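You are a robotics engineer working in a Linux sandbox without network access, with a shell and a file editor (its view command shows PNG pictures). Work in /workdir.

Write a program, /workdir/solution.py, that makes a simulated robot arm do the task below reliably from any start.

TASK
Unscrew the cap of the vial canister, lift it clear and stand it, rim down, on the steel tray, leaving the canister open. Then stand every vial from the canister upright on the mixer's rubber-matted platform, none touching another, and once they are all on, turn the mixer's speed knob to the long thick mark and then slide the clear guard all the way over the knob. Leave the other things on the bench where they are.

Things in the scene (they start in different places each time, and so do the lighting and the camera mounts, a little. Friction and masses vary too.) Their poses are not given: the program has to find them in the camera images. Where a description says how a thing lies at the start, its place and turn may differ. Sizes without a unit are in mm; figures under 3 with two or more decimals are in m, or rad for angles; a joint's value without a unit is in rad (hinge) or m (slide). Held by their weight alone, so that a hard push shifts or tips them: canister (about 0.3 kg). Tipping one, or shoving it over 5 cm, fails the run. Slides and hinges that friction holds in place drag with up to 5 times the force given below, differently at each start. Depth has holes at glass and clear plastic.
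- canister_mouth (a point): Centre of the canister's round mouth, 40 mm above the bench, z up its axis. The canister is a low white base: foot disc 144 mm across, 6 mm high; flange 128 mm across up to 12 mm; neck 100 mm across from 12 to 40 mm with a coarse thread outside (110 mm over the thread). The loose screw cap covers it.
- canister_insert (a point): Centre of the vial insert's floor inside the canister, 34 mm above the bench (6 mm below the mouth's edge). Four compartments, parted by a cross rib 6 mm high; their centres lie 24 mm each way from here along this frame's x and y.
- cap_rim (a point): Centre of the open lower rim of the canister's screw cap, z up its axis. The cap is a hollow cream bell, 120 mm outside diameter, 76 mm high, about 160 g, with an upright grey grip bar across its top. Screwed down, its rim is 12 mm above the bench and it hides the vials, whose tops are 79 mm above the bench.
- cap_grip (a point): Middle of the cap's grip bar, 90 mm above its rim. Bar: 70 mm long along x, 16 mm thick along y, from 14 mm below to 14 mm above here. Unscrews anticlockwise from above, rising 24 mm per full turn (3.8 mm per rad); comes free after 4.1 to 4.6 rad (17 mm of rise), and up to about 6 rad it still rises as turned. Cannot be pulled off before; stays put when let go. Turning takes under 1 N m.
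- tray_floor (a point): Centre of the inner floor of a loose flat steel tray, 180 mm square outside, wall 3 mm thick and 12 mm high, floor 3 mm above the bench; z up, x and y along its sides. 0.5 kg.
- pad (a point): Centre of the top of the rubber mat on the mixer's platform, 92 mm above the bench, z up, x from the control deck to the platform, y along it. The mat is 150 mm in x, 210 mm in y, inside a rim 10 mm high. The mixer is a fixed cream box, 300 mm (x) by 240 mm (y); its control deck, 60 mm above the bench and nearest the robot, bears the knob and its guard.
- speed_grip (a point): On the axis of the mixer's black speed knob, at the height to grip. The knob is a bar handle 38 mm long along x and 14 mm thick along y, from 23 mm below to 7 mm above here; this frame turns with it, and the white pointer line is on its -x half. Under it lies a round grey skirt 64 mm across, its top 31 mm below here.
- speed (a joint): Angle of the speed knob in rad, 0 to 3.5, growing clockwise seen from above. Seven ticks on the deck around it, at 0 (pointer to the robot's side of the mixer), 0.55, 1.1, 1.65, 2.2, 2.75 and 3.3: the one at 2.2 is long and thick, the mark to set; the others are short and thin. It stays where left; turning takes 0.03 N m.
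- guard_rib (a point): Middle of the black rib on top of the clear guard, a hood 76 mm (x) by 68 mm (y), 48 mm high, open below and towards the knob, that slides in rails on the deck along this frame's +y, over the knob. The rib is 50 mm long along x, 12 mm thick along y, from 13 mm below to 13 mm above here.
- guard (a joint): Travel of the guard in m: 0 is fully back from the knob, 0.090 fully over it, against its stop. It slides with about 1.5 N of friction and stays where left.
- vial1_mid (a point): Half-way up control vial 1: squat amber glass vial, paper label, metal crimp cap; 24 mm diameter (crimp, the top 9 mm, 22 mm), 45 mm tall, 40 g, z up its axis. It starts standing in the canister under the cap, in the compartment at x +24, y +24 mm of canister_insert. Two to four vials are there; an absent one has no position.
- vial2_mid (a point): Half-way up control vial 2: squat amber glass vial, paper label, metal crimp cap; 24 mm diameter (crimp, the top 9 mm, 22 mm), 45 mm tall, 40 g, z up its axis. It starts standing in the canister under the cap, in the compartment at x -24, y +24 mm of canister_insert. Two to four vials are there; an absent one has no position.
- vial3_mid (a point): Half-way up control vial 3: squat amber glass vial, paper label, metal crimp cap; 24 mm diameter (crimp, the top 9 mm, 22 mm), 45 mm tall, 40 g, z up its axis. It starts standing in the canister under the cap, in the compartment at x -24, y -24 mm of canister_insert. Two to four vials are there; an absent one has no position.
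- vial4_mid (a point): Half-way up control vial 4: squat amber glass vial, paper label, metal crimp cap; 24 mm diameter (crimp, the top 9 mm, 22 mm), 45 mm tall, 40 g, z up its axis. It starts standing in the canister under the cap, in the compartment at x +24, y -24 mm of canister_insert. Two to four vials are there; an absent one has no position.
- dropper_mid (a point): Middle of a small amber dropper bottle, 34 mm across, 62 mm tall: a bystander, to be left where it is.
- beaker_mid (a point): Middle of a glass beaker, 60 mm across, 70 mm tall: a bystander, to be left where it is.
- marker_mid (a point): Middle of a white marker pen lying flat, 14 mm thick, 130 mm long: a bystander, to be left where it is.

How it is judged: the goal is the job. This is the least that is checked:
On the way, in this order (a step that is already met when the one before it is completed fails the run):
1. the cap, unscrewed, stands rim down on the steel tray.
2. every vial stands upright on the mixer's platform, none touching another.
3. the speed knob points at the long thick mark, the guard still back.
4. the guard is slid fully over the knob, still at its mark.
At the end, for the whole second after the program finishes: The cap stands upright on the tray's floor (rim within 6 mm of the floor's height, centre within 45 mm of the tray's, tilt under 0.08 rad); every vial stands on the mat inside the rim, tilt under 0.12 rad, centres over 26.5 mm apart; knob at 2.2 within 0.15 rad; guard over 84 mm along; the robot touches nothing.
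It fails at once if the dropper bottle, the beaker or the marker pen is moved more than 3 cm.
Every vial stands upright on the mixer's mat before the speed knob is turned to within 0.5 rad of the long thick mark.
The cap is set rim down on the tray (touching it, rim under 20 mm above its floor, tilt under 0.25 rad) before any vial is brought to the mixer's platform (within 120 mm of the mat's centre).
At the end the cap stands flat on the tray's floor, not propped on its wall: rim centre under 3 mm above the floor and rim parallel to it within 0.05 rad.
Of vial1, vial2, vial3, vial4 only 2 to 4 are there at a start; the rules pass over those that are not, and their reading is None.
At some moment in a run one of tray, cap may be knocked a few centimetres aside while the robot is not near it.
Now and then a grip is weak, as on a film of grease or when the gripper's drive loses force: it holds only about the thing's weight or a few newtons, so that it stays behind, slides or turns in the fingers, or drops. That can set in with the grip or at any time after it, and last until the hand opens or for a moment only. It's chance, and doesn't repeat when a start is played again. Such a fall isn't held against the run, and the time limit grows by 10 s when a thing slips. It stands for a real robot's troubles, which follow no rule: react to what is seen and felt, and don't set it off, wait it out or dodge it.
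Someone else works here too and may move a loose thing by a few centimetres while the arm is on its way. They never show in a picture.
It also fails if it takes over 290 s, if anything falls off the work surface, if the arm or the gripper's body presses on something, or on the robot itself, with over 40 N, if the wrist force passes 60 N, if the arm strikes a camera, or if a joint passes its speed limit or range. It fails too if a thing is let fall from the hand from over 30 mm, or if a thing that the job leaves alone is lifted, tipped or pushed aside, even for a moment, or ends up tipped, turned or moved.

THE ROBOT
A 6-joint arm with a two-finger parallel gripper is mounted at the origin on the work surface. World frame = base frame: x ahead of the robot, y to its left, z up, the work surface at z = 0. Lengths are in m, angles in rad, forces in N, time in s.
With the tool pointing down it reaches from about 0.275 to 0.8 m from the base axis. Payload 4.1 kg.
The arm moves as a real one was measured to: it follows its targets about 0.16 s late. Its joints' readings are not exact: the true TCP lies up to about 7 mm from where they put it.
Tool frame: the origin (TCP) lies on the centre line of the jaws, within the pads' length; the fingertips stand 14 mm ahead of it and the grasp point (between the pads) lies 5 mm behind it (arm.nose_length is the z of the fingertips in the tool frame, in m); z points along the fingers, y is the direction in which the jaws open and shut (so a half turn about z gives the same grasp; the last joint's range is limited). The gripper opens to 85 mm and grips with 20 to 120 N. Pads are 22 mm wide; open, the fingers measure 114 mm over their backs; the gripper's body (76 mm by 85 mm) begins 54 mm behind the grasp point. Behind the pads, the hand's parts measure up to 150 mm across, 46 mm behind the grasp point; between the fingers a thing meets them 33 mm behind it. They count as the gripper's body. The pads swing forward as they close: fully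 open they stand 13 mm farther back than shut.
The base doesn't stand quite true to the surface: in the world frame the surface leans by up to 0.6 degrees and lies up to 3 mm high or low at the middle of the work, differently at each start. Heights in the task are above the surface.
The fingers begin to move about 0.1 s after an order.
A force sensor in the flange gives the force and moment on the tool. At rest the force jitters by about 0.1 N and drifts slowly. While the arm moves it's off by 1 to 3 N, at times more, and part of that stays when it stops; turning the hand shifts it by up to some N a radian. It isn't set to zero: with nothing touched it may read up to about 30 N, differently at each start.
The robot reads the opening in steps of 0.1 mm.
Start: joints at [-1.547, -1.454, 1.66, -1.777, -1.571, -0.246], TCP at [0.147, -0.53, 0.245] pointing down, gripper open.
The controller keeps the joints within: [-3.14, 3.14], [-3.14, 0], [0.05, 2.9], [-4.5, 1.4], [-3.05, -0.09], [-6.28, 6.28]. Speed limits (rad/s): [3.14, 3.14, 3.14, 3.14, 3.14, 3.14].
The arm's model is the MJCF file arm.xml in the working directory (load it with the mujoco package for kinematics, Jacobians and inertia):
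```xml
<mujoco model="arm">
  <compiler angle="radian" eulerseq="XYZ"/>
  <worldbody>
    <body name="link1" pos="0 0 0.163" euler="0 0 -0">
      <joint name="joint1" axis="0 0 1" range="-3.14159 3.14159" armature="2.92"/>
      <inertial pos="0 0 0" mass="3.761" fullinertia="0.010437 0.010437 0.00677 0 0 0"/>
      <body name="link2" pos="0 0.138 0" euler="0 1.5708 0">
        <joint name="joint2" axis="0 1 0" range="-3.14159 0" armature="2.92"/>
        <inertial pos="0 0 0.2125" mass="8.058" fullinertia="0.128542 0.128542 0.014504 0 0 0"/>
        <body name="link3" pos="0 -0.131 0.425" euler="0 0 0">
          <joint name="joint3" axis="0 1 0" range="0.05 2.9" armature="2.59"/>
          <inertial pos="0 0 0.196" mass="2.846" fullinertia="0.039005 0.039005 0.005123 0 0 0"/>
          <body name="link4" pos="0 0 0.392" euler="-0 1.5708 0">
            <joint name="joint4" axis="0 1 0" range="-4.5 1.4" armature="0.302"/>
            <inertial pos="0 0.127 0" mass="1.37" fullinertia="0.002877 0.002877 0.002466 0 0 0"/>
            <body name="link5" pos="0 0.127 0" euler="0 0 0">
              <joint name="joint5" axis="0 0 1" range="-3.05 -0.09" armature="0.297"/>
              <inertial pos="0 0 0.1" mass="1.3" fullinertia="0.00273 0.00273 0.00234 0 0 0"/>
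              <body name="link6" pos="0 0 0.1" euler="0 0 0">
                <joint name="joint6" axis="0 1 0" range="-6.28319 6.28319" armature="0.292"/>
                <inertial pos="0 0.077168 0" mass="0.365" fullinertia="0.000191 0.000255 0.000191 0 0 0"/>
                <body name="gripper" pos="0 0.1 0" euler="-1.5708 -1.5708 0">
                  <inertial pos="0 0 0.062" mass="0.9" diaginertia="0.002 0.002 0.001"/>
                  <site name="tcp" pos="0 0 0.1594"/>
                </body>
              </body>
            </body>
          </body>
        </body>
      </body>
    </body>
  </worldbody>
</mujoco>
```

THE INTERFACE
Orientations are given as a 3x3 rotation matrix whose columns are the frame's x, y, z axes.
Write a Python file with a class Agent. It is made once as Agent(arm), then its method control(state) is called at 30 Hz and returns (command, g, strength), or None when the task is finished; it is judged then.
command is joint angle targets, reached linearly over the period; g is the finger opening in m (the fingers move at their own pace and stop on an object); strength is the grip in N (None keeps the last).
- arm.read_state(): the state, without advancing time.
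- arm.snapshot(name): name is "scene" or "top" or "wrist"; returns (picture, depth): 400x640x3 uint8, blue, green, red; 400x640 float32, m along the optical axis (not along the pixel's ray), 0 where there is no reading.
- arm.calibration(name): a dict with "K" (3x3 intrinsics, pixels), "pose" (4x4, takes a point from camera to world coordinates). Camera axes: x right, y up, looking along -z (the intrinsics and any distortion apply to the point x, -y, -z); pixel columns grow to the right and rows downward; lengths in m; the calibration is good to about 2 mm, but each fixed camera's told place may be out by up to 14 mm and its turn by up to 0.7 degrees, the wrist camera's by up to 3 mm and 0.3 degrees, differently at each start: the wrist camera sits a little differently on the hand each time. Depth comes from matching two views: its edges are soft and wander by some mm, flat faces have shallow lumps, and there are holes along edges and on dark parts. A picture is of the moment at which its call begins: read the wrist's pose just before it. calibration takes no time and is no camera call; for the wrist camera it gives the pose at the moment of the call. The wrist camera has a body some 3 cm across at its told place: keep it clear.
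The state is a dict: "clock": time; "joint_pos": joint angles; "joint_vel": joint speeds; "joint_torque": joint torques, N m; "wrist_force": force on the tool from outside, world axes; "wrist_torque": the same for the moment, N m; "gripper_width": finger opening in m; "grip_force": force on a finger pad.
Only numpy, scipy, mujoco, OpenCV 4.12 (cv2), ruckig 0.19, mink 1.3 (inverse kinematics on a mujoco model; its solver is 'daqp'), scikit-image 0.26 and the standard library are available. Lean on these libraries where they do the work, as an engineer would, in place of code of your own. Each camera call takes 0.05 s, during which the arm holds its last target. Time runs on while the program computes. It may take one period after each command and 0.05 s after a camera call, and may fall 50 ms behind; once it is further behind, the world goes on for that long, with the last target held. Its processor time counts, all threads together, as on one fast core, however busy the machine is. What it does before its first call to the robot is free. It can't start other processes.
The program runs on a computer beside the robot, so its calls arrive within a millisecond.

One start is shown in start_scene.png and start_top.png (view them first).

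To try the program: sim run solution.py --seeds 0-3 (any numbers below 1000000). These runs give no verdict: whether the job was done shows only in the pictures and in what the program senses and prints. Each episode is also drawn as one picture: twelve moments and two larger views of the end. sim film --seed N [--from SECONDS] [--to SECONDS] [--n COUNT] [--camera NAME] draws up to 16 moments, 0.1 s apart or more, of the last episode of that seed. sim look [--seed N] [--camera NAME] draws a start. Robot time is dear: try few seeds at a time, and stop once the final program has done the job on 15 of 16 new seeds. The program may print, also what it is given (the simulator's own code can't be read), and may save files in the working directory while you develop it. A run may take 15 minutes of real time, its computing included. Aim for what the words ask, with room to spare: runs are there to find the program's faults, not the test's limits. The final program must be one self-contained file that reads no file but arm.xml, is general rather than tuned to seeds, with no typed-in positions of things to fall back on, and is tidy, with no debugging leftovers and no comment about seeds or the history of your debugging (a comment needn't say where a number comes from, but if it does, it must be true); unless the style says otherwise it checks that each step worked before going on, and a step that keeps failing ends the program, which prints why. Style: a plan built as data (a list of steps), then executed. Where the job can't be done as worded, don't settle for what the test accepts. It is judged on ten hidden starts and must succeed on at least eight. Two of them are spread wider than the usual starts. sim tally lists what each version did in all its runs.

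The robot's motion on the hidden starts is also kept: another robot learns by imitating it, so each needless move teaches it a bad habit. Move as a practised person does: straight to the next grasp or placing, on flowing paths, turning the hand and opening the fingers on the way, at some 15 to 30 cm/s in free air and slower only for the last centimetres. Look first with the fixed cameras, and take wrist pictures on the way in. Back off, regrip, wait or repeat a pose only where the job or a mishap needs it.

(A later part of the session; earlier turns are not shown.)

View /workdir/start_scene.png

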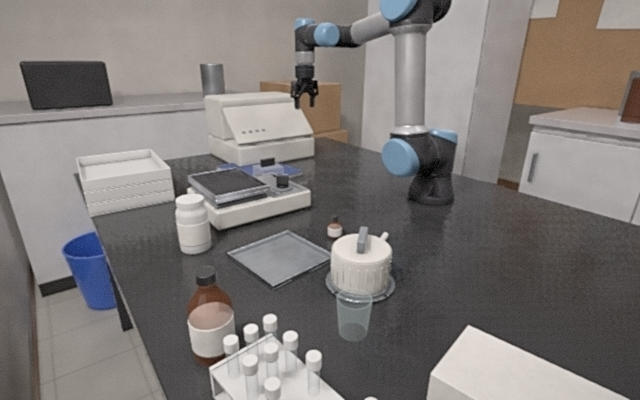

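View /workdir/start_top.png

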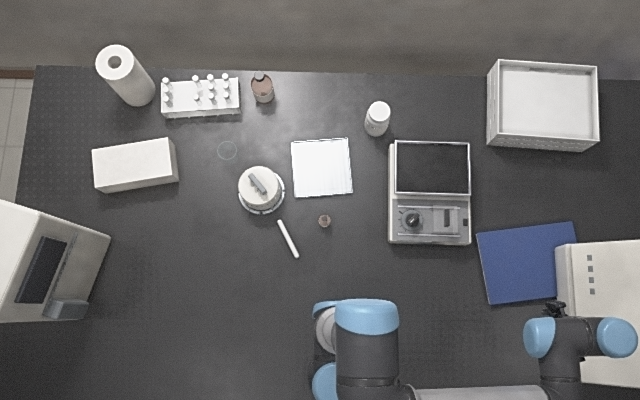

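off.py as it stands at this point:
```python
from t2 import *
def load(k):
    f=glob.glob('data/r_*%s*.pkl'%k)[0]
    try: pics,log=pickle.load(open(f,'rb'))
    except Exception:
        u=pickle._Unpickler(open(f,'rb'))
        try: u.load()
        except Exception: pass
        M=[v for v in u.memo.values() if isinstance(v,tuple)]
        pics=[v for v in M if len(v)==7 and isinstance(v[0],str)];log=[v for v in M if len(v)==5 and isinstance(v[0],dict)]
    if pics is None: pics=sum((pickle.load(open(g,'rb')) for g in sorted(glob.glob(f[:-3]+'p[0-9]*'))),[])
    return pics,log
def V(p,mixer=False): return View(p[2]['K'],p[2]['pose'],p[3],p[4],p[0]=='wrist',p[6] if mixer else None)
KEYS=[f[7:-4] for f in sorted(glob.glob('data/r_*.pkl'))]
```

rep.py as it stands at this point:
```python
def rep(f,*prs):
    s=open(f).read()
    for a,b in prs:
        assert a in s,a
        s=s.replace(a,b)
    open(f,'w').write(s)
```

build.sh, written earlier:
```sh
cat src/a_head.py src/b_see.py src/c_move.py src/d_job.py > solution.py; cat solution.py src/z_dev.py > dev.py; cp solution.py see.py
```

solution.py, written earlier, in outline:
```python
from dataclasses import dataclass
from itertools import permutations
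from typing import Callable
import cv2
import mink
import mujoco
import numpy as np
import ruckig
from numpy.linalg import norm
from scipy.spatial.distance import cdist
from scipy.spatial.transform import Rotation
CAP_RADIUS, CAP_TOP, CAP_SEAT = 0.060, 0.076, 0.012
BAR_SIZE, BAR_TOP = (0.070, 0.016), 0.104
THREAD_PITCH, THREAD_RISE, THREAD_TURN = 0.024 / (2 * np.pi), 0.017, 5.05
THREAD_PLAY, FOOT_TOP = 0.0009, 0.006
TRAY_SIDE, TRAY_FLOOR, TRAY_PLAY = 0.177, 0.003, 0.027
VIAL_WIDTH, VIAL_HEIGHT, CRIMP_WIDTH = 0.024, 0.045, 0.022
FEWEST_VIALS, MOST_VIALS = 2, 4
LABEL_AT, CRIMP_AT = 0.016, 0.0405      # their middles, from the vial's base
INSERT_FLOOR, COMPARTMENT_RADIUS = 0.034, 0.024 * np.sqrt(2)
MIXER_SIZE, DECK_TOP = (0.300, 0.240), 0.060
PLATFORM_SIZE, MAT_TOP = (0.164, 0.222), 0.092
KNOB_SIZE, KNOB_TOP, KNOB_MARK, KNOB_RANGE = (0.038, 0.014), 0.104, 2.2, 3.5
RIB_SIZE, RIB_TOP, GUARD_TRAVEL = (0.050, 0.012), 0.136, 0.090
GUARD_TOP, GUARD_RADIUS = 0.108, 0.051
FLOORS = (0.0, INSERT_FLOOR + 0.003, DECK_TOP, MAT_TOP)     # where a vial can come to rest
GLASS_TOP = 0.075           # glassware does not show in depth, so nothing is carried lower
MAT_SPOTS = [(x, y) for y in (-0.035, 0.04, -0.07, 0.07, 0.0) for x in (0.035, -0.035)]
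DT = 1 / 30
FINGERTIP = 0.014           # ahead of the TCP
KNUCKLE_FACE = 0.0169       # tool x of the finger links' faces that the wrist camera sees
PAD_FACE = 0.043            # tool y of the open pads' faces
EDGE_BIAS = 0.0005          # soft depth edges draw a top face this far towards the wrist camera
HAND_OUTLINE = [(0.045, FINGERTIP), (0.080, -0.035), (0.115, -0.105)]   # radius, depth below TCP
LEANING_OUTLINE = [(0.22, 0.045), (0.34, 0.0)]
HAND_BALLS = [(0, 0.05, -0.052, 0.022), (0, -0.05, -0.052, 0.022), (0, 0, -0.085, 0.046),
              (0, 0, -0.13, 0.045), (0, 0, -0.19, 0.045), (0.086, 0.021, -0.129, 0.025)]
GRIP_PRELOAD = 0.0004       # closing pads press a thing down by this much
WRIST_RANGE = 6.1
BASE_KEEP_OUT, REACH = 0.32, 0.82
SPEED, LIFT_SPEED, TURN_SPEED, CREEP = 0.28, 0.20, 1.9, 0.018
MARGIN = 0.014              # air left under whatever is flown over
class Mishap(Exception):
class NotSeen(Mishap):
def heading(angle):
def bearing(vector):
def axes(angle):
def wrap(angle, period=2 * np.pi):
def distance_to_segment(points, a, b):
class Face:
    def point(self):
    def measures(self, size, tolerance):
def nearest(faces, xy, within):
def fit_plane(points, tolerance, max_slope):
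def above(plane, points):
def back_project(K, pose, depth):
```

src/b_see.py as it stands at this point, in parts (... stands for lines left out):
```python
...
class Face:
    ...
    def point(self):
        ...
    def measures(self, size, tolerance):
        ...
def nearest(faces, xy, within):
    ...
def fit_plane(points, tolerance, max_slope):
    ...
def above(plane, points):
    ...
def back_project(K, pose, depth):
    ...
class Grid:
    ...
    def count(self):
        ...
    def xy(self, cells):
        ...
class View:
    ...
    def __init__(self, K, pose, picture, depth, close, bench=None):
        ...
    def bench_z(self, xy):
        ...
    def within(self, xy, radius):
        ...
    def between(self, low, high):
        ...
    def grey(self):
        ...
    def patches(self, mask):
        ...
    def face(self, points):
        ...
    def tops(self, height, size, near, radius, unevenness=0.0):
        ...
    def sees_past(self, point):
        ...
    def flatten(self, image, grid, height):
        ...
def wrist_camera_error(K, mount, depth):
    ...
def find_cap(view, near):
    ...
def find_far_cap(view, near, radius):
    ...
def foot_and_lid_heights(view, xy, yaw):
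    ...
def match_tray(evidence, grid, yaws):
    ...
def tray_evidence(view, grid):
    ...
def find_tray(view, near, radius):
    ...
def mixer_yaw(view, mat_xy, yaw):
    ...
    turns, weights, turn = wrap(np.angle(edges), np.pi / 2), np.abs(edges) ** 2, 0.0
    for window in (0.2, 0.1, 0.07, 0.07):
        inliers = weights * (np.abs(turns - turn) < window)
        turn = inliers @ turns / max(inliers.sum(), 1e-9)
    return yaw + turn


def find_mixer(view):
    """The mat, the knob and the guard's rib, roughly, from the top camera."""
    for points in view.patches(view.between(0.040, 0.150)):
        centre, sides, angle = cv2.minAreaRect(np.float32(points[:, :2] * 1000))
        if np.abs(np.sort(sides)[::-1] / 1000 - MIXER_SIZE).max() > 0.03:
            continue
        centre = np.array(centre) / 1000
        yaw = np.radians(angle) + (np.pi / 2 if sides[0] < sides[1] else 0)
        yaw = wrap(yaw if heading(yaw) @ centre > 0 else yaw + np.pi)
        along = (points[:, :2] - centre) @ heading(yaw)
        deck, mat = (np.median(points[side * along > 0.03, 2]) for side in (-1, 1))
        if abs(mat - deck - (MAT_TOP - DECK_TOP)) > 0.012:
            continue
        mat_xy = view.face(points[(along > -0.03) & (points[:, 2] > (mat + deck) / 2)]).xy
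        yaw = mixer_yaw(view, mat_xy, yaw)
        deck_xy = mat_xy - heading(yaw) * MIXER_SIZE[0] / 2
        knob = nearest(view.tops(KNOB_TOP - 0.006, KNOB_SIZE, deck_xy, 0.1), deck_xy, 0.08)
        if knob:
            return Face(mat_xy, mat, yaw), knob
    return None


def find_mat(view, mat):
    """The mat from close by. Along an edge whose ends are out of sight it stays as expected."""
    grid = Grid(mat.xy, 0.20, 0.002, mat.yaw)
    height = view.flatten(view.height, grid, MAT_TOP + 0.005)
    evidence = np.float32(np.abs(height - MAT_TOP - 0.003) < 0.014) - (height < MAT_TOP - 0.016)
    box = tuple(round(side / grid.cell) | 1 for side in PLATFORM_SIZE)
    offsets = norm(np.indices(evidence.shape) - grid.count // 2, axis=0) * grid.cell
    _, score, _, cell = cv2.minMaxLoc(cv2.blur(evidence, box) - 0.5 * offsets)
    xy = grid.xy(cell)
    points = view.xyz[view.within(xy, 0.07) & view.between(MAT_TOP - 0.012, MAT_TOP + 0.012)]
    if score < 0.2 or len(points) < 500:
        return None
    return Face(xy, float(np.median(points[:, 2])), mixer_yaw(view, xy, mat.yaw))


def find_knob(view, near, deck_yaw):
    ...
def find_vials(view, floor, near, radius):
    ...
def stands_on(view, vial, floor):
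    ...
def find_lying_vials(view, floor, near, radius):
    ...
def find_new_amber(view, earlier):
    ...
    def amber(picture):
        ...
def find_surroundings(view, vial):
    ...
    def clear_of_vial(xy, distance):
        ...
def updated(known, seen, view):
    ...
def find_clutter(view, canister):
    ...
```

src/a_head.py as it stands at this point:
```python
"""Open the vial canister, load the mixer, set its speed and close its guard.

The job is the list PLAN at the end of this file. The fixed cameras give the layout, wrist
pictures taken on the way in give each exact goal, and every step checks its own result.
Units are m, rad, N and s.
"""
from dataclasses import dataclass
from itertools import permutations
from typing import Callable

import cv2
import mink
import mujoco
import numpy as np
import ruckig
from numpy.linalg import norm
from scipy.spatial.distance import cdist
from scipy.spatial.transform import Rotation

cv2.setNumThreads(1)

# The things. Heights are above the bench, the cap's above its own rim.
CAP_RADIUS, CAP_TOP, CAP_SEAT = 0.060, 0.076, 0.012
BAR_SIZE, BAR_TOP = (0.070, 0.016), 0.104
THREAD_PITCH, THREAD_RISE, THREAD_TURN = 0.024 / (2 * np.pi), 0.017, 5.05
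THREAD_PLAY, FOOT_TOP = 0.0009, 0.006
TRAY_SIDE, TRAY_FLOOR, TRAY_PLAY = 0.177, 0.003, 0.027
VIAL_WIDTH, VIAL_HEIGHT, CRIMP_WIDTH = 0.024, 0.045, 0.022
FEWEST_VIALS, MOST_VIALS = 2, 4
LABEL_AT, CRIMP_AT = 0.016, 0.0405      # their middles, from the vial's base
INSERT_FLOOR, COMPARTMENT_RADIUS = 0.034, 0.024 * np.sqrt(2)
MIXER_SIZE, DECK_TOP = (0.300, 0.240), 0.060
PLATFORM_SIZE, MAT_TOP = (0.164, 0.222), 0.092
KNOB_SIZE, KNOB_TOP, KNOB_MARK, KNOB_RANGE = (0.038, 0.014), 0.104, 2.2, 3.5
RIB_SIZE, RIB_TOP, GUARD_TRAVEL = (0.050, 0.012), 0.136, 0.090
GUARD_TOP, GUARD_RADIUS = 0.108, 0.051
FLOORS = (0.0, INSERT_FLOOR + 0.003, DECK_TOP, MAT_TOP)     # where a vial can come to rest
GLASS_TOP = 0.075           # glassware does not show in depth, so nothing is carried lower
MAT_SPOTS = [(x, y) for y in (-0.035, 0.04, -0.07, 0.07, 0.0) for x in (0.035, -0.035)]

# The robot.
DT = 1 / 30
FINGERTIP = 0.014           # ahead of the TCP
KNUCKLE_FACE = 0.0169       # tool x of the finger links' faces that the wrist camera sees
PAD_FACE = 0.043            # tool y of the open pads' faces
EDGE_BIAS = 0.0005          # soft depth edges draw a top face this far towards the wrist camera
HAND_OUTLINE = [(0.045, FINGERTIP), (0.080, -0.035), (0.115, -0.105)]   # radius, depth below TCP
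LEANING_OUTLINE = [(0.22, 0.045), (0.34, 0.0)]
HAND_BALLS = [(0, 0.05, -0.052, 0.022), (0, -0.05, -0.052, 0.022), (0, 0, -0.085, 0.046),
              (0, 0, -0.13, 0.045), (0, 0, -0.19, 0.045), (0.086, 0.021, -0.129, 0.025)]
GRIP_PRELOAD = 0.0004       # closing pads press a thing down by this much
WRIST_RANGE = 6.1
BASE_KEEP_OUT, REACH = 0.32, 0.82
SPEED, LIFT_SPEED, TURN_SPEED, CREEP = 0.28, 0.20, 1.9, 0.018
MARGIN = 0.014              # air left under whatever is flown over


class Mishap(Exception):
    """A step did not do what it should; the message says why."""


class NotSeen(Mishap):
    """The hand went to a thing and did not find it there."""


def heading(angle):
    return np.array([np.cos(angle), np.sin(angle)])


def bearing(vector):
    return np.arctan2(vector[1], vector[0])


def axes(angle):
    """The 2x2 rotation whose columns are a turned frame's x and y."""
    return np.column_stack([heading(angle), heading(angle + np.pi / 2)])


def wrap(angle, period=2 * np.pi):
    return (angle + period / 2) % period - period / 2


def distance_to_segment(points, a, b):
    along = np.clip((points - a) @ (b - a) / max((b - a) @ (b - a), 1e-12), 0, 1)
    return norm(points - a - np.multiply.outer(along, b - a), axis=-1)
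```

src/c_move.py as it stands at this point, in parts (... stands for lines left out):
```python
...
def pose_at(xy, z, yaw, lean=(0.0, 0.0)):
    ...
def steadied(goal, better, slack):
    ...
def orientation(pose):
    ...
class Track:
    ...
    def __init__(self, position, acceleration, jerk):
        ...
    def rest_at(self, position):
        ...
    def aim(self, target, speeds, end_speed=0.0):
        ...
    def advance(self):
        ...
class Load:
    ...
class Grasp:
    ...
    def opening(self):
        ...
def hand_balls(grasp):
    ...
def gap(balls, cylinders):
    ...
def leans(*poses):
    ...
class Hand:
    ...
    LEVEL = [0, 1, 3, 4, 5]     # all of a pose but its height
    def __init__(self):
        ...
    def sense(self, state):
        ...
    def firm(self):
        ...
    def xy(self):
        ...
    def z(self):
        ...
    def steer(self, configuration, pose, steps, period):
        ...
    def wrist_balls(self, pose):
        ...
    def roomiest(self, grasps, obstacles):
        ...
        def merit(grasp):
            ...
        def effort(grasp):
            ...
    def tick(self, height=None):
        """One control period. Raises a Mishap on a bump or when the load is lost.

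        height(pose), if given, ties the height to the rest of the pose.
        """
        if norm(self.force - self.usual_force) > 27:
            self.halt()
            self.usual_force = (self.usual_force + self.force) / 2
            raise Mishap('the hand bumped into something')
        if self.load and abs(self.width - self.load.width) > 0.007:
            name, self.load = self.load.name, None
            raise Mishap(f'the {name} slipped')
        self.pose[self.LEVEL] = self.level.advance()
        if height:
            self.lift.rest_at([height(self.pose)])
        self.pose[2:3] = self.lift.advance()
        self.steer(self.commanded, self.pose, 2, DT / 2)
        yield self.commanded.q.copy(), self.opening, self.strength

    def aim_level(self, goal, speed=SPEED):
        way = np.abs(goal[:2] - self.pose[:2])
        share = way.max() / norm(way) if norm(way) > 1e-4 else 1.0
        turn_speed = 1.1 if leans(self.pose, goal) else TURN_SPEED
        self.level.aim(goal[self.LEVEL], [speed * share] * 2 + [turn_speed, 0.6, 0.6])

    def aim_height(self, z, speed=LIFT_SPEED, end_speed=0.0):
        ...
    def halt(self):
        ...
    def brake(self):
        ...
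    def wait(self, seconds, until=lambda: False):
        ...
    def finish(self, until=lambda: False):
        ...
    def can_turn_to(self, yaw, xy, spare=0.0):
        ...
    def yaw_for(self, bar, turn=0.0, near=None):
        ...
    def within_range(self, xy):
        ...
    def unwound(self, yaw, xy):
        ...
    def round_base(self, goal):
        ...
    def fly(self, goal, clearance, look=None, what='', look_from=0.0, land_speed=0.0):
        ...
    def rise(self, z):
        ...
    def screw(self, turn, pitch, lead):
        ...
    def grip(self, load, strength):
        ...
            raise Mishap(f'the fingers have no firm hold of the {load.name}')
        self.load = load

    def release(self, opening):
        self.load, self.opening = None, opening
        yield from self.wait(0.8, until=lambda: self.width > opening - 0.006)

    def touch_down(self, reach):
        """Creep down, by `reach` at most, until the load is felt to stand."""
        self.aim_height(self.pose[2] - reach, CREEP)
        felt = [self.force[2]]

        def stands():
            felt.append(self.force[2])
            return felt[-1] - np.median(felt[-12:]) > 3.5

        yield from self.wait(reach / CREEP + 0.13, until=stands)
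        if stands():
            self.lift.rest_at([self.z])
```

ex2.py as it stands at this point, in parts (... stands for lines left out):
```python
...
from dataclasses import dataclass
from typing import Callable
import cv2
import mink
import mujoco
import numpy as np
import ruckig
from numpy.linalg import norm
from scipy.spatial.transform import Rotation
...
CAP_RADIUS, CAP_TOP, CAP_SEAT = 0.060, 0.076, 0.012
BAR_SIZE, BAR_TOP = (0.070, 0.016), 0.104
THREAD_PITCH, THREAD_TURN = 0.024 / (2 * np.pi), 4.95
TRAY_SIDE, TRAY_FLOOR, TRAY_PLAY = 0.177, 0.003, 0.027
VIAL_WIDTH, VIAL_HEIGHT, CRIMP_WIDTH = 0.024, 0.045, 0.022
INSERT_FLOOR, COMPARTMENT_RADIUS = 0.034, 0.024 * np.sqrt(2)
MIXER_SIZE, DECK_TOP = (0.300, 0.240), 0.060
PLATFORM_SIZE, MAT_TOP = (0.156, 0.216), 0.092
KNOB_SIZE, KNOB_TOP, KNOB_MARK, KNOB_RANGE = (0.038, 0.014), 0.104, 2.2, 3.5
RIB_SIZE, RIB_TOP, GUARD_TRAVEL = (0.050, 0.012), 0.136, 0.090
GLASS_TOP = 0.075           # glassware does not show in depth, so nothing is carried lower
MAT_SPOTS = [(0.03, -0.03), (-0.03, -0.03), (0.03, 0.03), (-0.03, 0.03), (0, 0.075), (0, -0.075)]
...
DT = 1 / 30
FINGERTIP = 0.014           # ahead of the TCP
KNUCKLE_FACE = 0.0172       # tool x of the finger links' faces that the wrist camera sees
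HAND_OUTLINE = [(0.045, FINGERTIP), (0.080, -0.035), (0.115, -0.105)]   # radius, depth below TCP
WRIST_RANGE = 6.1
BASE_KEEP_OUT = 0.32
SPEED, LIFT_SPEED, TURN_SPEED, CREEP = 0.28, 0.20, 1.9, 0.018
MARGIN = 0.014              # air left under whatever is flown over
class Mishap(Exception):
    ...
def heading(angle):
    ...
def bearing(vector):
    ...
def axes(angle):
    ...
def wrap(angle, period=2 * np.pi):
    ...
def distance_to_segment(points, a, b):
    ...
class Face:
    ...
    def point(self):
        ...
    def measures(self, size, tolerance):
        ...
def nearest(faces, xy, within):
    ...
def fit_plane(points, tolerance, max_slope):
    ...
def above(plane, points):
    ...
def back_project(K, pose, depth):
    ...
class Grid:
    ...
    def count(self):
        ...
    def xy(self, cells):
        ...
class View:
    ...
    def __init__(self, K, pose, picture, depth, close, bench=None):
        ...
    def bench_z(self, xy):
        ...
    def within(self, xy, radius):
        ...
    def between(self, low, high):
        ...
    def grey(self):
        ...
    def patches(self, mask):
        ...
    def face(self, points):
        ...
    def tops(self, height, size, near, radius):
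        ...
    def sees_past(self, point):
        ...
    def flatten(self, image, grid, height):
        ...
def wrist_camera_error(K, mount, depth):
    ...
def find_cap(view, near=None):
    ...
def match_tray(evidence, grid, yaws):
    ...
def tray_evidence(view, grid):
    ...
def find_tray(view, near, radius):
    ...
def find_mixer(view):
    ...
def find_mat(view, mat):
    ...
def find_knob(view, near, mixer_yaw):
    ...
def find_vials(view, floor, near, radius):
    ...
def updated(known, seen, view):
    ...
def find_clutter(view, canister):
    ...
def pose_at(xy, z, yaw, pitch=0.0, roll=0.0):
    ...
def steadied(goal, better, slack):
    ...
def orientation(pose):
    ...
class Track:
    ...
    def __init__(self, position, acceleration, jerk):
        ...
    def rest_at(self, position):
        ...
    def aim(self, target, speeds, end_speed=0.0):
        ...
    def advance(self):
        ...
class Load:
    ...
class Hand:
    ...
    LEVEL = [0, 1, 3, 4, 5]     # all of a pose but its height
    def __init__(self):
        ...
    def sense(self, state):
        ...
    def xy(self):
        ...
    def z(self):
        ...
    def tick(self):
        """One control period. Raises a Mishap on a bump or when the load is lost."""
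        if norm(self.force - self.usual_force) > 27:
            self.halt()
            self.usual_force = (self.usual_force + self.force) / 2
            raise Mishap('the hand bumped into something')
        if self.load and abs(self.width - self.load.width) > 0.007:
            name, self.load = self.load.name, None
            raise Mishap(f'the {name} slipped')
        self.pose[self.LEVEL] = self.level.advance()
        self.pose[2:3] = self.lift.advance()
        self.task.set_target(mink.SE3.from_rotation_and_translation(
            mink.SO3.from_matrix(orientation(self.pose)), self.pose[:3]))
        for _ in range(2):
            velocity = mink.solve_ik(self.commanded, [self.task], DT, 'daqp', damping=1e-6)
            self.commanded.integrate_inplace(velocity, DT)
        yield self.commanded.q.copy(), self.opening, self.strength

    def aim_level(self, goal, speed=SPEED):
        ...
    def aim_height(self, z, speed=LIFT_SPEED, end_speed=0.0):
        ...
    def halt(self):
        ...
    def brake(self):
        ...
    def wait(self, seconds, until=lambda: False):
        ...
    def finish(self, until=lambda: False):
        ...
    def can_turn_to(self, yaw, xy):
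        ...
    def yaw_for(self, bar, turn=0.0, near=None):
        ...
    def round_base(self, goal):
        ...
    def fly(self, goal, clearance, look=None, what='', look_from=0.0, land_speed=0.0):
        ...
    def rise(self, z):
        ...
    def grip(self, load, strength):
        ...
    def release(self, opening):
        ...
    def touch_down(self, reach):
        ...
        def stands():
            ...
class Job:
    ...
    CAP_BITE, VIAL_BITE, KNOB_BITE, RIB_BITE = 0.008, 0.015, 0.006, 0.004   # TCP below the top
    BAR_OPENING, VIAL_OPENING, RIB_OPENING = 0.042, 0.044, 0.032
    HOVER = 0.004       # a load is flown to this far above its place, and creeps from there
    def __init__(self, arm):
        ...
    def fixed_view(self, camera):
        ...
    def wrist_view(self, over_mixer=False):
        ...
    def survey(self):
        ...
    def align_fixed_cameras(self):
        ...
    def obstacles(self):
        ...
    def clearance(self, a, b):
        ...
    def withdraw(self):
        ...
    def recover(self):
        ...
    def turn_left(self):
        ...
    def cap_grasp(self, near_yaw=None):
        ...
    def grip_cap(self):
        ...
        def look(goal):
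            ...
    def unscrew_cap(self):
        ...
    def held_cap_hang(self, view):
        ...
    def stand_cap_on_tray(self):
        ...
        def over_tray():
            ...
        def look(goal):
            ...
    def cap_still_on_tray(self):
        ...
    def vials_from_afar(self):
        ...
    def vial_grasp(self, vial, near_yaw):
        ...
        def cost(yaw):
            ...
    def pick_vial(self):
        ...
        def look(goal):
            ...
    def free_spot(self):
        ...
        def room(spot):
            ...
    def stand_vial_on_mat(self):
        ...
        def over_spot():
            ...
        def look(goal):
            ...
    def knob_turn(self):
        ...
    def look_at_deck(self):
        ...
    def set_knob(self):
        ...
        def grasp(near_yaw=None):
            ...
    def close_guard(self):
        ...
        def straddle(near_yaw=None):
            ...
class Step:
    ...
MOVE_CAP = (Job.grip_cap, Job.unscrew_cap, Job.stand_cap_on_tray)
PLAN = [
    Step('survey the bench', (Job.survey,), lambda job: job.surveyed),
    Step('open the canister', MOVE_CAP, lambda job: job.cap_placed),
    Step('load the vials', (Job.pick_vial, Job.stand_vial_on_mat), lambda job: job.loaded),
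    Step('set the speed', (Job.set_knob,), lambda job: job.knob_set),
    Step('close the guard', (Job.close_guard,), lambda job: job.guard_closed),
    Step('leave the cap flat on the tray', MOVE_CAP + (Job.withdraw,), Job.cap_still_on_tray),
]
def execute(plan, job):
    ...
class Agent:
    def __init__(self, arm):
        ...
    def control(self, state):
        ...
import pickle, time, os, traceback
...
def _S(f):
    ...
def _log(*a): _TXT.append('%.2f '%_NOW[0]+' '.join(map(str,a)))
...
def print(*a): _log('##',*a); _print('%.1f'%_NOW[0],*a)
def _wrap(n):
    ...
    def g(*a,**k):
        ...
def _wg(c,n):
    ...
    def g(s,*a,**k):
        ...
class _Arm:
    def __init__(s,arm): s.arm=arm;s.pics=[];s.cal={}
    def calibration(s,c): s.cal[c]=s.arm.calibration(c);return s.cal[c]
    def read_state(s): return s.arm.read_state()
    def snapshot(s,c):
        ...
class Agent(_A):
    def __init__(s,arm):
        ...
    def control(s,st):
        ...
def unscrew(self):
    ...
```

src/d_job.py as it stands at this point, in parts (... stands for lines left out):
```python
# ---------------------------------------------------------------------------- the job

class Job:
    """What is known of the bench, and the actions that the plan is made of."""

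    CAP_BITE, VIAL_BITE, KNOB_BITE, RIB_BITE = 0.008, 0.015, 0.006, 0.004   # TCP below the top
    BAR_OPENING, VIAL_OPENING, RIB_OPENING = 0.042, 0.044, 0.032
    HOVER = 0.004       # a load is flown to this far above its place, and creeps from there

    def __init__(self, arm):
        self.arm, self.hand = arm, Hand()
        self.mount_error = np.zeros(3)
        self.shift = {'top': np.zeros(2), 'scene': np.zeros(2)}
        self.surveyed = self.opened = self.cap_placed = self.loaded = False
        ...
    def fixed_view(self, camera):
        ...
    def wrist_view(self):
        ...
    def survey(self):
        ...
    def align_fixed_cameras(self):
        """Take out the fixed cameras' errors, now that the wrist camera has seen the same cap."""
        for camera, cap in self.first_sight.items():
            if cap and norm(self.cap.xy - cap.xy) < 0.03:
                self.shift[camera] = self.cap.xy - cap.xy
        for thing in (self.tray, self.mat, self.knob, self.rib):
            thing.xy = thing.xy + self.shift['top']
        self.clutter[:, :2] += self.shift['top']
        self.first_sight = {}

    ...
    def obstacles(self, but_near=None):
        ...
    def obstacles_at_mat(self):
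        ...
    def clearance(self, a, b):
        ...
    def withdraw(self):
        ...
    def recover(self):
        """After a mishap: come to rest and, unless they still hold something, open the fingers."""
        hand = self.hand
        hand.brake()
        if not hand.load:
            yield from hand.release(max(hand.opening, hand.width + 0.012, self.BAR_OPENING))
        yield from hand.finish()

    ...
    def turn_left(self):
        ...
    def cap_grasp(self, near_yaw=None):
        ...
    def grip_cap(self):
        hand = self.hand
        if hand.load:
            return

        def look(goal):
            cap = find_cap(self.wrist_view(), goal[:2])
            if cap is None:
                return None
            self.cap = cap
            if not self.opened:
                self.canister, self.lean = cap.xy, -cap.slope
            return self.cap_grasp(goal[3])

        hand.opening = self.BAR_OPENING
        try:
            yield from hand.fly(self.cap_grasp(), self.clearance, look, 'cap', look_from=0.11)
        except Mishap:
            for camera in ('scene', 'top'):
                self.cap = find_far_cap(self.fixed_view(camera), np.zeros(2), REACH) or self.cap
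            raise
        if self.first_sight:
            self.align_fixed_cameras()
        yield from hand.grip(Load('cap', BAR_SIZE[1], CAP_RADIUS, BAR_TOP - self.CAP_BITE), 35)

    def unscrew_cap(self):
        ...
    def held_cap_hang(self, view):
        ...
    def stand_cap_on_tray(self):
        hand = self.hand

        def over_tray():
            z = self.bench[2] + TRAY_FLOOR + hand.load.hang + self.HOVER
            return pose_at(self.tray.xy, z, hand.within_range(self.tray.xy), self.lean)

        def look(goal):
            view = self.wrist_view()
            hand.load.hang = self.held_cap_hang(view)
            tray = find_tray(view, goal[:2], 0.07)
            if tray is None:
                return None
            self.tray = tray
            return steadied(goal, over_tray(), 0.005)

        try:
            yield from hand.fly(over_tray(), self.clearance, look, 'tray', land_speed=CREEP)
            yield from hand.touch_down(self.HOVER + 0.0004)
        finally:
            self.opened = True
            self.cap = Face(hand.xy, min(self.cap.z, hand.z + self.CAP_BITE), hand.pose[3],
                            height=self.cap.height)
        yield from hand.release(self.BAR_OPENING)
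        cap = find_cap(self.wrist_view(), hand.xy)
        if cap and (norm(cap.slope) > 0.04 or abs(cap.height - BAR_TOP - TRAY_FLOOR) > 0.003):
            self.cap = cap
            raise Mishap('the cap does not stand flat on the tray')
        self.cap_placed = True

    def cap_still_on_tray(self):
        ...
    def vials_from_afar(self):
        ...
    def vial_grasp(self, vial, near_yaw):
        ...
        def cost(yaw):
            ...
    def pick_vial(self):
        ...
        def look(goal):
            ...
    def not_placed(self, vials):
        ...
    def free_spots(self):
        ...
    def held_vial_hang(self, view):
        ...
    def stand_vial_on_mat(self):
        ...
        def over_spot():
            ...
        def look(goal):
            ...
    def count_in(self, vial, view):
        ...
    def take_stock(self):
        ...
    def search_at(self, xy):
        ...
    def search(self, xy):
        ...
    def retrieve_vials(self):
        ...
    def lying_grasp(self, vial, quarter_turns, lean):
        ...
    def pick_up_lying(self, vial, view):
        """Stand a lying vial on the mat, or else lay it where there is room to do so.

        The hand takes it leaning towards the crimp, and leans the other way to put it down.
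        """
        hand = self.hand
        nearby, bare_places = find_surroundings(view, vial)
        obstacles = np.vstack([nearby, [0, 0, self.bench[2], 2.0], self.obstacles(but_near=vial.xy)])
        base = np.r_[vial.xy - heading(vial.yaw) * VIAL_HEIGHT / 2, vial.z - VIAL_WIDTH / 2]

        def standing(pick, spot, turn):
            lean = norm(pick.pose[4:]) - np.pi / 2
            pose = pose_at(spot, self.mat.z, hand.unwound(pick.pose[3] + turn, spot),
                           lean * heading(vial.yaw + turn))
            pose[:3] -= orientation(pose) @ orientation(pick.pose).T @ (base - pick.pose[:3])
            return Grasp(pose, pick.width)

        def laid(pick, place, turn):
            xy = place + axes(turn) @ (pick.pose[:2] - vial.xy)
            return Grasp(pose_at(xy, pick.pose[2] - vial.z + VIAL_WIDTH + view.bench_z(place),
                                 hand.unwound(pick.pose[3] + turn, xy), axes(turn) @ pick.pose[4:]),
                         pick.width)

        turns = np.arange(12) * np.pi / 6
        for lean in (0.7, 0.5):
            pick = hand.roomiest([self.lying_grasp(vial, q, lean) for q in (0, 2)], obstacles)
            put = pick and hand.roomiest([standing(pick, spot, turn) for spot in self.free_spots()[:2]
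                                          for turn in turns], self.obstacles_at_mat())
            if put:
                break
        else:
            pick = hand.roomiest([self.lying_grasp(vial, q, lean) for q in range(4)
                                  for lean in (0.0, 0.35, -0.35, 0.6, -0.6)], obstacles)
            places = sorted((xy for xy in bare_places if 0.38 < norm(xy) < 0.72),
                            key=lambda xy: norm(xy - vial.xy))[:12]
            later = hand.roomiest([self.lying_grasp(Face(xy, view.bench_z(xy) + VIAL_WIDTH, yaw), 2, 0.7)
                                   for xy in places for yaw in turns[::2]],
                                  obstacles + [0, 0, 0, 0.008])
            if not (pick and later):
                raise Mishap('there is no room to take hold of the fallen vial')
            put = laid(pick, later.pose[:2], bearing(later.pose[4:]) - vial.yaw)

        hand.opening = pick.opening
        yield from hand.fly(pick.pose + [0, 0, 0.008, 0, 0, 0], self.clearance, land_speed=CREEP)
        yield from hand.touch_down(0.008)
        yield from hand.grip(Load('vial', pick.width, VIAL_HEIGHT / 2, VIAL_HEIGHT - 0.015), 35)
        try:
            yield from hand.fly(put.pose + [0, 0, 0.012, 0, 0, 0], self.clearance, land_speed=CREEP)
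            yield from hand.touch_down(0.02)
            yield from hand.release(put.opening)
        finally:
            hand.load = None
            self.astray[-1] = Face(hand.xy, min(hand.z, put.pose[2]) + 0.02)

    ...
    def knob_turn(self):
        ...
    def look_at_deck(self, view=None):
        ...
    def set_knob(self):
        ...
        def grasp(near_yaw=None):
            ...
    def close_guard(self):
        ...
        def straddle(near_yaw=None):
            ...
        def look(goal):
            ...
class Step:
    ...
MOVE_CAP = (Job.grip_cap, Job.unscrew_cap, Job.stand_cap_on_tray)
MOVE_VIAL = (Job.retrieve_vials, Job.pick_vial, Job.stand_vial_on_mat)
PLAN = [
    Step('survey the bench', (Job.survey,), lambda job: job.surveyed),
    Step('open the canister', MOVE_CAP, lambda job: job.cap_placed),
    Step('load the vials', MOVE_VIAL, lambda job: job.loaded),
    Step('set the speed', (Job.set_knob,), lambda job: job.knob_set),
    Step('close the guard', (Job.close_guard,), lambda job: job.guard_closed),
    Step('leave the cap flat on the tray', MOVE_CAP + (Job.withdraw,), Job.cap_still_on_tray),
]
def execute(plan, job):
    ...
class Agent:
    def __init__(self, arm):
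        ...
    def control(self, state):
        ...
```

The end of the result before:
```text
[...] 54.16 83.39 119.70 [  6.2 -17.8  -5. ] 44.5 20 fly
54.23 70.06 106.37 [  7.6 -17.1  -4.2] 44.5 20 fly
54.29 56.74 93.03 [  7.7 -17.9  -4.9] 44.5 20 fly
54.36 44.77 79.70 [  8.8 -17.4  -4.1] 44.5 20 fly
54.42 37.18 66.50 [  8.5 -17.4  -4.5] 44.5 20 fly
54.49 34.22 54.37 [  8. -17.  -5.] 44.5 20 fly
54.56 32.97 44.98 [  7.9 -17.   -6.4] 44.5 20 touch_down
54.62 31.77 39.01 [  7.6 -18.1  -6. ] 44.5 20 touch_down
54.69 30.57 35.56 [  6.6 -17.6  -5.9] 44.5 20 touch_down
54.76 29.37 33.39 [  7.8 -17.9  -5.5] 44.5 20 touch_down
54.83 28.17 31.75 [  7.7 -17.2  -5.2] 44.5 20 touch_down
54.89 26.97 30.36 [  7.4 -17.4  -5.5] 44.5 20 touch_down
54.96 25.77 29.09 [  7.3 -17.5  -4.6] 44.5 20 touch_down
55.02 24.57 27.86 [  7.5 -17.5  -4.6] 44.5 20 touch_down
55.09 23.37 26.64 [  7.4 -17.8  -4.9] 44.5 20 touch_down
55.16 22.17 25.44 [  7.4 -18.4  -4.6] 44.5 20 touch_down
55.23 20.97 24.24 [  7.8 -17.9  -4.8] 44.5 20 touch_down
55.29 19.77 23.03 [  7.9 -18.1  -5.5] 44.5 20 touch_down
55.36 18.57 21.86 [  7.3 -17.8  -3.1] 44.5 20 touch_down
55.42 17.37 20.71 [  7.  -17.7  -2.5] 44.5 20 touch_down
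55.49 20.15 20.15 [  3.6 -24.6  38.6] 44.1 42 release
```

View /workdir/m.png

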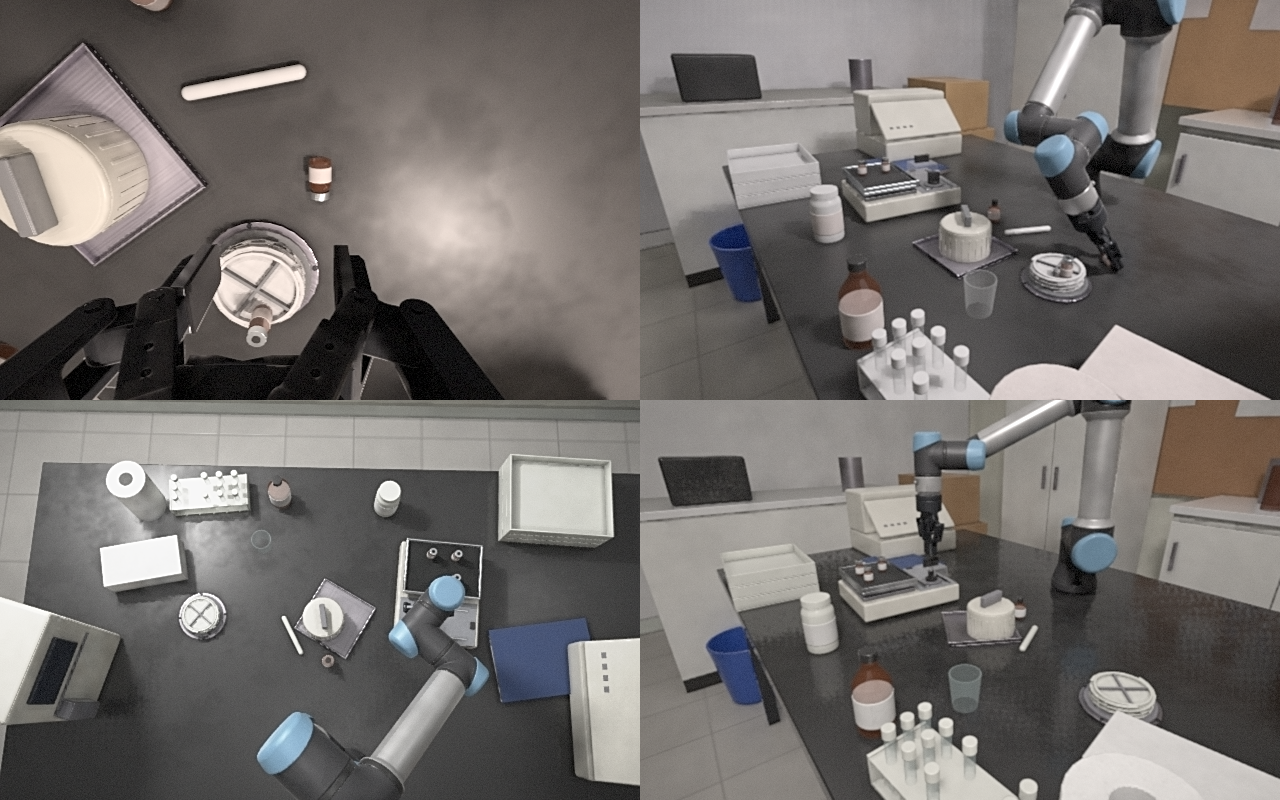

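```bash
cd /workdir; python -c "
from off import *
for k,t in ((5742,9.0),(17294,10.6),(22281,16.9),(17286,2.8),(7619,10.6),(12422,9.6),(12421,2.9),(18601,2.2)):
    pics,log=load(k);tr=find_tray(V(pics[0]),np.zeros(2),.82)
    if not log: continue
    l=min(log,key=lambda l:abs(l[0]['clock']-t));d=l[2][:3,3]-np.r_[tr.xy,0];print(k,l[0]['clock'],d,norm(d[:2]),norm(d))
"; grep 'pic.*wrist\|find_tray' data/*17294.txt | head -9
python - <<'E'
from rep import rep
s=open('src/b_see.py').read()
a=s.index('def find_mixer');b=s.index('def find_mat')
s=s[:a]+'''def find_mixer(view):
    """The mat and the knob, roughly, from the top camera: a platform with a lower deck before it."""
    height, matches = cv2.medianBlur(np.nan_to_num(view.height), 5), []
    for yaw in np.arange(-np.pi, np.pi, 0.1):
        grid = Grid(np.zeros(2), REACH + 0.1, 0.01, yaw)
        level = view.flatten(height, grid, 0.08)
        platform = cv2.blur(np.float32(np.abs(level - MAT_TOP) < 0.013), (17, 23))
        deck = cv2.blur(np.float32(np.abs(level - DECK_TOP) < 0.013), (13, 23))
        _, score, _, cell = cv2.minMaxLoc(platform * np.roll(deck, round(DECK_OFFSET / grid.cell), 1))
        matches.append((score, grid.xy(cell), yaw))
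    score, xy, yaw = max(matches, key=lambda match: match[0])
    mat = find_mat(view, Face(xy, MAT_TOP, mixer_yaw(view, xy, yaw)))
    if score < 0.35 or mat is None:
        return None
    deck = mat.xy - DECK_OFFSET * heading(mat.yaw)
    knob_half = view.within(deck + MIXER_WIDTH / 4 * axes(mat.yaw)[:, 1], 0.048)
    knob = view.xyz[knob_half & (height > DECK_TOP + 0.025) & (view.depth > 0)]
    return (mat, view.face(knob)) if len(knob) > 8 else None


'''+s[b:]
open('src/b_see.py','w').write(s)
rep('src/b_see.py',("The mat from close by. Along","The mat, near where it is expected. Along"),("it stays as expected","it stays put"))
rep('src/a_head.py',("MIXER_SIZE, DECK_TOP = (0.300, 0.240), 0.060","MIXER_WIDTH, DECK_TOP, DECK_OFFSET = 0.240, 0.060, 0.150    # offset: deck's middle to mat's"),("1.9, 0.018","1.9, 0.014"))
rep('src/c_move.py',("""        if norm(self.force - self.usual_force) > 27:
            self.halt()
            self.usual_force = (self.usual_force + self.force) / 2
            raise Mishap('the hand bumped into something')
""","""        push = self.force - self.usual_force
        if norm(push) > BUMP_FORCE:
            yield from self.give_way(push)
            raise Mishap('the hand bumped into something')
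"""),
("""            raise Mishap(f'the {name} slipped')
""","""            raise Mishap(f'the {name} slipped')
        yield self.command(height)

    def give_way(self, push):
        self.halt()
        goal = self.pose + np.r_[0.004 * push / norm(push), 0, 0, 0]
        self.aim_level(goal)
        self.aim_height(goal[2])
        for _ in range(round(0.5 / DT)):
            yield self.command()

    def command(self, height=None):
        \"\"\"The next command. height(pose), if given, ties the height to the rest of the pose.\"\"\"
"""),
('''when the load is lost.

        height(pose), if given, ties the height to the rest of the pose.
        """''','''when the load is lost."""'''),
("def touch_down(self, reach):","def touch_down(self, reach, speed=CREEP):"),("reach, CREEP)","reach, speed)"),("reach / CREEP","reach / speed"))
rep('src/a_head.py',("MARGIN =","BUMP_FORCE = 27.0\nMARGIN ="))
rep('src/d_job.py',("HOVER = 0.004","HOVER = 0.003"),("[0, 0, self.bench[2], 2.0]","[0, 0, self.bench[2] - 0.005, 2.0]"),
("""            put = laid(pick, later.pose[:2], bearing(later.pose[4:]) - vial.yaw)
""","""            put = laid(pick, later.pose[:2], bearing(later.pose[4:]) - vial.yaw)
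"""),
("VIAL_WIDTH + view.bench_z(place),","VIAL_WIDTH + view.bench_z(place) + 0.004,"),
("""put.pose + [0, 0, 0.012, 0, 0, 0], self.clearance, land_speed=CREEP)
            yield from hand.touch_down(0.02)""","""put.pose + [0, 0, 0.008, 0, 0, 0], self.clearance, land_speed=0.007)
            yield from hand.touch_down(0.012, 0.007)"""),
("""[0, 0, 0.008, 0, 0, 0], self.clearance, land_speed=CREEP)
        yield from hand.touch_down(0.008)""","""[0, 0, 0.005, 0, 0, 0], self.clearance, land_speed=0.007)
        yield from hand.touch_down(0.005, 0.007)"""),
("        self.first_sight = {}\n","        self.mat.z = self.bench[2] + MAT_TOP - self.lean @ (self.mat.xy - self.cap.xy)\n        self.first_sight = {}\n"),
("z = self.bench[2] + TRAY_FLOOR + hand.load.hang + self.HOVER\n","z = self.bench[2] + TRAY_FLOOR + hand.load.hang + over_wall\n"),
("        hand = self.hand\n\n        def over_tray","        hand, over_wall = self.hand, 0.02\n\n        def over_tray"),
("""            yield from hand.fly(over_tray(), self.clearance, look, 'tray', land_speed=CREEP)
""","""            yield from hand.fly(over_tray(), self.clearance, look, 'tray', land_speed=0.04)
            # The tray is loose: look once more while the rim is still above its wall.
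            goal = look(hand.pose)
            goal = (over_tray() if goal is None else goal) - [0, 0, over_wall - self.HOVER, 0, 0, 0]
            yield from hand.fly(goal, lambda a, b: goal[2] + 0.011, land_speed=CREEP)
"""),("over_tray(), 0.005)","over_tray(), 0.007)"))
E
sh build.sh; python -c "
from off import *
for k in KEYS[:14]:
    pics,log=load(k);v=V(pics[0]);T(k,find_mixer,v)
" | sed 's/sl\[0. 0.\]//g'
```

```text
5742 8.9917 [-0.0138 -0.1046  0.1851] 0.10553849554374549 0.21310213616962428
22281 16.9 [-0.0736  0.0215  0.1862] 0.07670135707811816 0.20141594074747418
7619 10.5833 [-0.0837  0.0269  0.186 ] 0.0879015698974908 0.2056993324222391
12422 9.5917 [-0.0754  0.0233  0.1866] 0.07890358114310335 0.2026307135200593
12421 2.8833 [-0.1696 -0.1182  0.2181] 0.20669421147787725 0.3004808803508804
18601 2.2 [-0.1696 -0.1182  0.2181] 0.20669421147787725 0.3004808803508804
0.00     find_tray (342.0 324.0 10.1) yaw1.430 0x0 h872.2 sl0.000
1.85     find_tray (342.0 324.0 10.7) yaw1.430 0x0 h873.5 sl0.000
1.85   pic 4 wrist [ 0.1466 -0.5301  0.2453]
5.30   pic 5 wrist [0.5171 0.1872 0.1929]
9.25   pic 6 wrist [0.53   0.2063 0.1287]
10.37   pic 7 wrist [0.4464 0.2614 0.1905]
10.37     find_tray (340.7 331.7 4.8) yaw1.400 0x0 h479.0 sl0.000
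10.82   pic 8 wrist [0.3588 0.3172 0.1866]
10.82     find_tray (349.7 343.7 4.6) yaw1.400 0x0 h278.6 sl0.000
    217844396_3642 73ms ['xy[ 0.5829 -0.2384] z0.0753 yaw0.057 size[0. 0.] h0.0000 ', 'xy[ 0.4274 -0.1982] z0.0798 yaw-0.777 size[0.0315 0.0127] h0.0909 ']
    218468382_5745 66ms ['xy[ 0.6103 -0.2456] z0.0826 yaw-0.072 size[0. 0.] h0.0000 ', 'xy[ 0.4593 -0.1819] z0.0840 yaw-0.809 size[0.0237 0.0124] h0.0913 ']
    218478198_5746 67ms ['xy[ 0.5818 -0.2831] z0.0748 yaw-0.091 size[0. 0.] h0.0000 ', 'xy[ 0.4339 -0.2166] z0.0769 yaw-0.461 size[0.0444 0.0251] h0.0941 ']
    218483877_5742 103ms ['xy[ 0.648  -0.2547] z0.1011 yaw0.072 size[0. 0.] h0.0000 ', 'xy[ 0.4934 -0.2079] z0.1028 yaw-0.117 size[0.033  0.0259] h0.0936 ']
    218586322_14993 70ms ['xy[ 0.5902 -0.2784] z0.1043 yaw-0.084 size[0. 0.] h0.0000 ', 'xy[ 0.4425 -0.2081] z0.1049 yaw-0.924 size[0.0371 0.025 ] h0.0937 ']
    218952656_16175 69ms ['xy[ 0.5902 -0.2784] z0.1043 yaw-0.084 size[0. 0.] h0.0000 ', 'xy[ 0.4425 -0.2081] z0.1049 yaw-0.924 size[0.0371 0.025 ] h0.0937 ']
    219039861_17286 64ms ['xy[ 0.5902 -0.2784] z0.1043 yaw-0.084 size[0. 0.] h0.0000 ', 'xy[ 0.4425 -0.2081] z0.1049 yaw-0.924 size[0.0371 0.025 ] h0.0937 ']
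    219042176_17294 58ms ['xy[ 0.5957 -0.3133] z0.1009 yaw-0.131 size[0. 0.] h0.0000 ', 'xy[ 0.4571 -0.2451] z0.1016 yaw-0.458 size[0.0305 0.0213] h0.0937 ']
    219042875_17292 62ms ['xy[ 0.6047 -0.2856] z0.0969 yaw0.016 size[0. 0.] h0.0000 ', 'xy[ 0.4477 -0.2338] z0.0952 yaw-0.360 size[0.0339 0.0176] h0.0935 ']
    219043632_17291 64ms ['xy[ 0.6049 -0.3053] z0.0834 yaw0.095 size[0. 0.] h0.0000 ', 'xy[ 0.4443 -0.2663] z0.0827 yaw-0.217 size[0.0273 0.0163] h0.0936 ']
    219149167_22281 69ms ['xy[ 0.6295 -0.2775] z0.1038 yaw-0.080 size[0. 0.] h0.0000 ', 'xy[ 0.4816 -0.2063] z0.1066 yaw-0.278 size[0.0299 0.0164] h0.0921 ']
    219175270_24983 65ms ['xy[ 0.5959 -0.2509] z0.0823 yaw-0.064 size[0. 0.] h0.0000 ', 'xy[ 0.4468 -0.1849] z0.0885 yaw-0.104 size[0.0359 0.0192] h0.0952 ']
    219178767_25050 56ms ['xy[ 0.5838 -0.3047] z0.0902 yaw-0.000 size[0. 0.] h0.0000 ', 'xy[ 0.4258 -0.2466] z0.0902 yaw-0.299 size[0.0338 0.0174] h0.0922 ']
    219186719_25446 102ms ['xy[ 0.6229 -0.2506] z0.0895 yaw-0.115 size[0. 0.] h0.0000 ', 'xy[ 0.4801 -0.1824] z0.0894 yaw-0.813 size[0.0288 0.0168] h0.0939 ']
```

```bash
cd /workdir; mkdir -p old; mv data/r_* old/; sh build.sh; python -c "import solution; solution.Agent(None)" && sim run dev.py --seeds 20-27; grep -c 'None' data/*.txt; grep foot_and data/*.txt
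```

```text
seed 20: stopped at 1.36 s: the program stopped with an error, or used up its computing time (1.36 s, 1.21 s of it while the program computed)
  peaks (forces smoothed over 0.04 s; joint_speed as a share of its limit): {'wrist_N': 0.02, 'joint_speed': 0.0}
  printed:
    Traceback (most recent call last):
    ValueError: setting an array element with a sequence. The requested array has an inhomogeneous shape after 1 dimensions. The detected shape was (3,) + inhomogeneous part.
    data/r_221833305_22602
seed 21: stopped at 1.13 s: the program stopped with an error, or used up its computing time (1.13 s, 0.98 s of it while the program computed)
  peaks (forces smoothed over 0.04 s; joint_speed as a share of its limit): {'wrist_N': 0.02, 'joint_speed': 0.0}
  printed:
    Traceback (most recent call last):
    ValueError: setting an array element with a sequence. The requested array has an inhomogeneous shape after 1 dimensions. The detected shape was (3,) + inhomogeneous part.
    data/r_221834001_22600
seed 22: stopped at 1.32 s: the program stopped with an error, or used up its computing time (1.32 s, 1.17 s of it while the program computed)
  peaks (forces smoothed over 0.04 s; joint_speed as a share of its limit): {'wrist_N': 0.02, 'joint_speed': 0.0}
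  printed:
    Traceback (most recent call last):
    ValueError: setting an array element with a sequence. The requested array has an inhomogeneous shape after 1 dimensions. The detected shape was (3,) + inhomogeneous part.
    data/r_221832977_22597
seed 23: stopped at 0.78 s: the program stopped with an error, or used up its computing time (0.78 s, 0.63 s of it while the program computed)
  peaks (forces smoothed over 0.04 s; joint_speed as a share of its limit): {'wrist_N': 0.02, 'joint_speed': 0.0}
  printed:
    Traceback (most recent call last):
    ValueError: setting an array element with a sequence. The requested array has an inhomogeneous shape after 1 dimensions. The detected shape was (3,) + inhomogeneous part.
    data/r_221836498_22598
seed 24: stopped at 0.87 s: the program stopped with an error, or used up its computing time (0.87 s, 0.72 s of it while the program computed)
  peaks (forces smoothed over 0.04 s; joint_speed as a share of its limit): {'wrist_N': 0.03, 'joint_speed': 0.0}
  printed:
    Traceback (most recent call last):
    ValueError: setting an array element with a sequence. The requested array has an inhomogeneous shape after 1 dimensions. The detected shape was (3,) + inhomogeneous part.
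    data/r_221856657_23039
seed 25: stopped at 0.94 s: the program stopped with an error, or used up its computing time (0.94 s, 0.79 s of it while the program computed)
  peaks (forces smoothed over 0.04 s; joint_speed as a share of its limit): {'wrist_N': 0.02, 'joint_speed': 0.0}
  printed:
    Traceback (most recent call last):
    ValueError: setting an array element with a sequence. The requested array has an inhomogeneous shape after 1 dimensions. The detected shape was (3,) + inhomogeneous part.
    data/r_221856431_23069
seed 26: stopped at 0.92 s: the program stopped with an error, or used up its computing time (0.92 s, 0.77 s of it while the program computed)
  peaks (forces smoothed over 0.04 s; joint_speed as a share of its limit): {'wrist_N': 0.01, 'joint_speed': 0.0}
  printed:
    Traceback (most recent call last):
    ValueError: setting an array element with a sequence. The requested array has an inhomogeneous shape after 1 dimensions. The detected shape was (3,) + inhomogeneous part.
    data/r_221858896_23074
seed 27: stopped at 0.15 s: the program stopped with an error, or used up its computing time (0.15 s)
  peaks (forces smoothed over 0.04 s; joint_speed as a share of its limit): {'wrist_N': 0.01, 'joint_speed': 0.0}
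  printed:
    Traceback (most recent call last):
    ValueError: setting an array element with a sequence. The requested array has an inhomogeneous shape after 1 dimensions. The detected shape was (3,) + inhomogeneous part.
    data/r_221860148_23164
8 run
grep: data/*.txt: No such file or directory
grep: data/*.txt: No such file or directory
```

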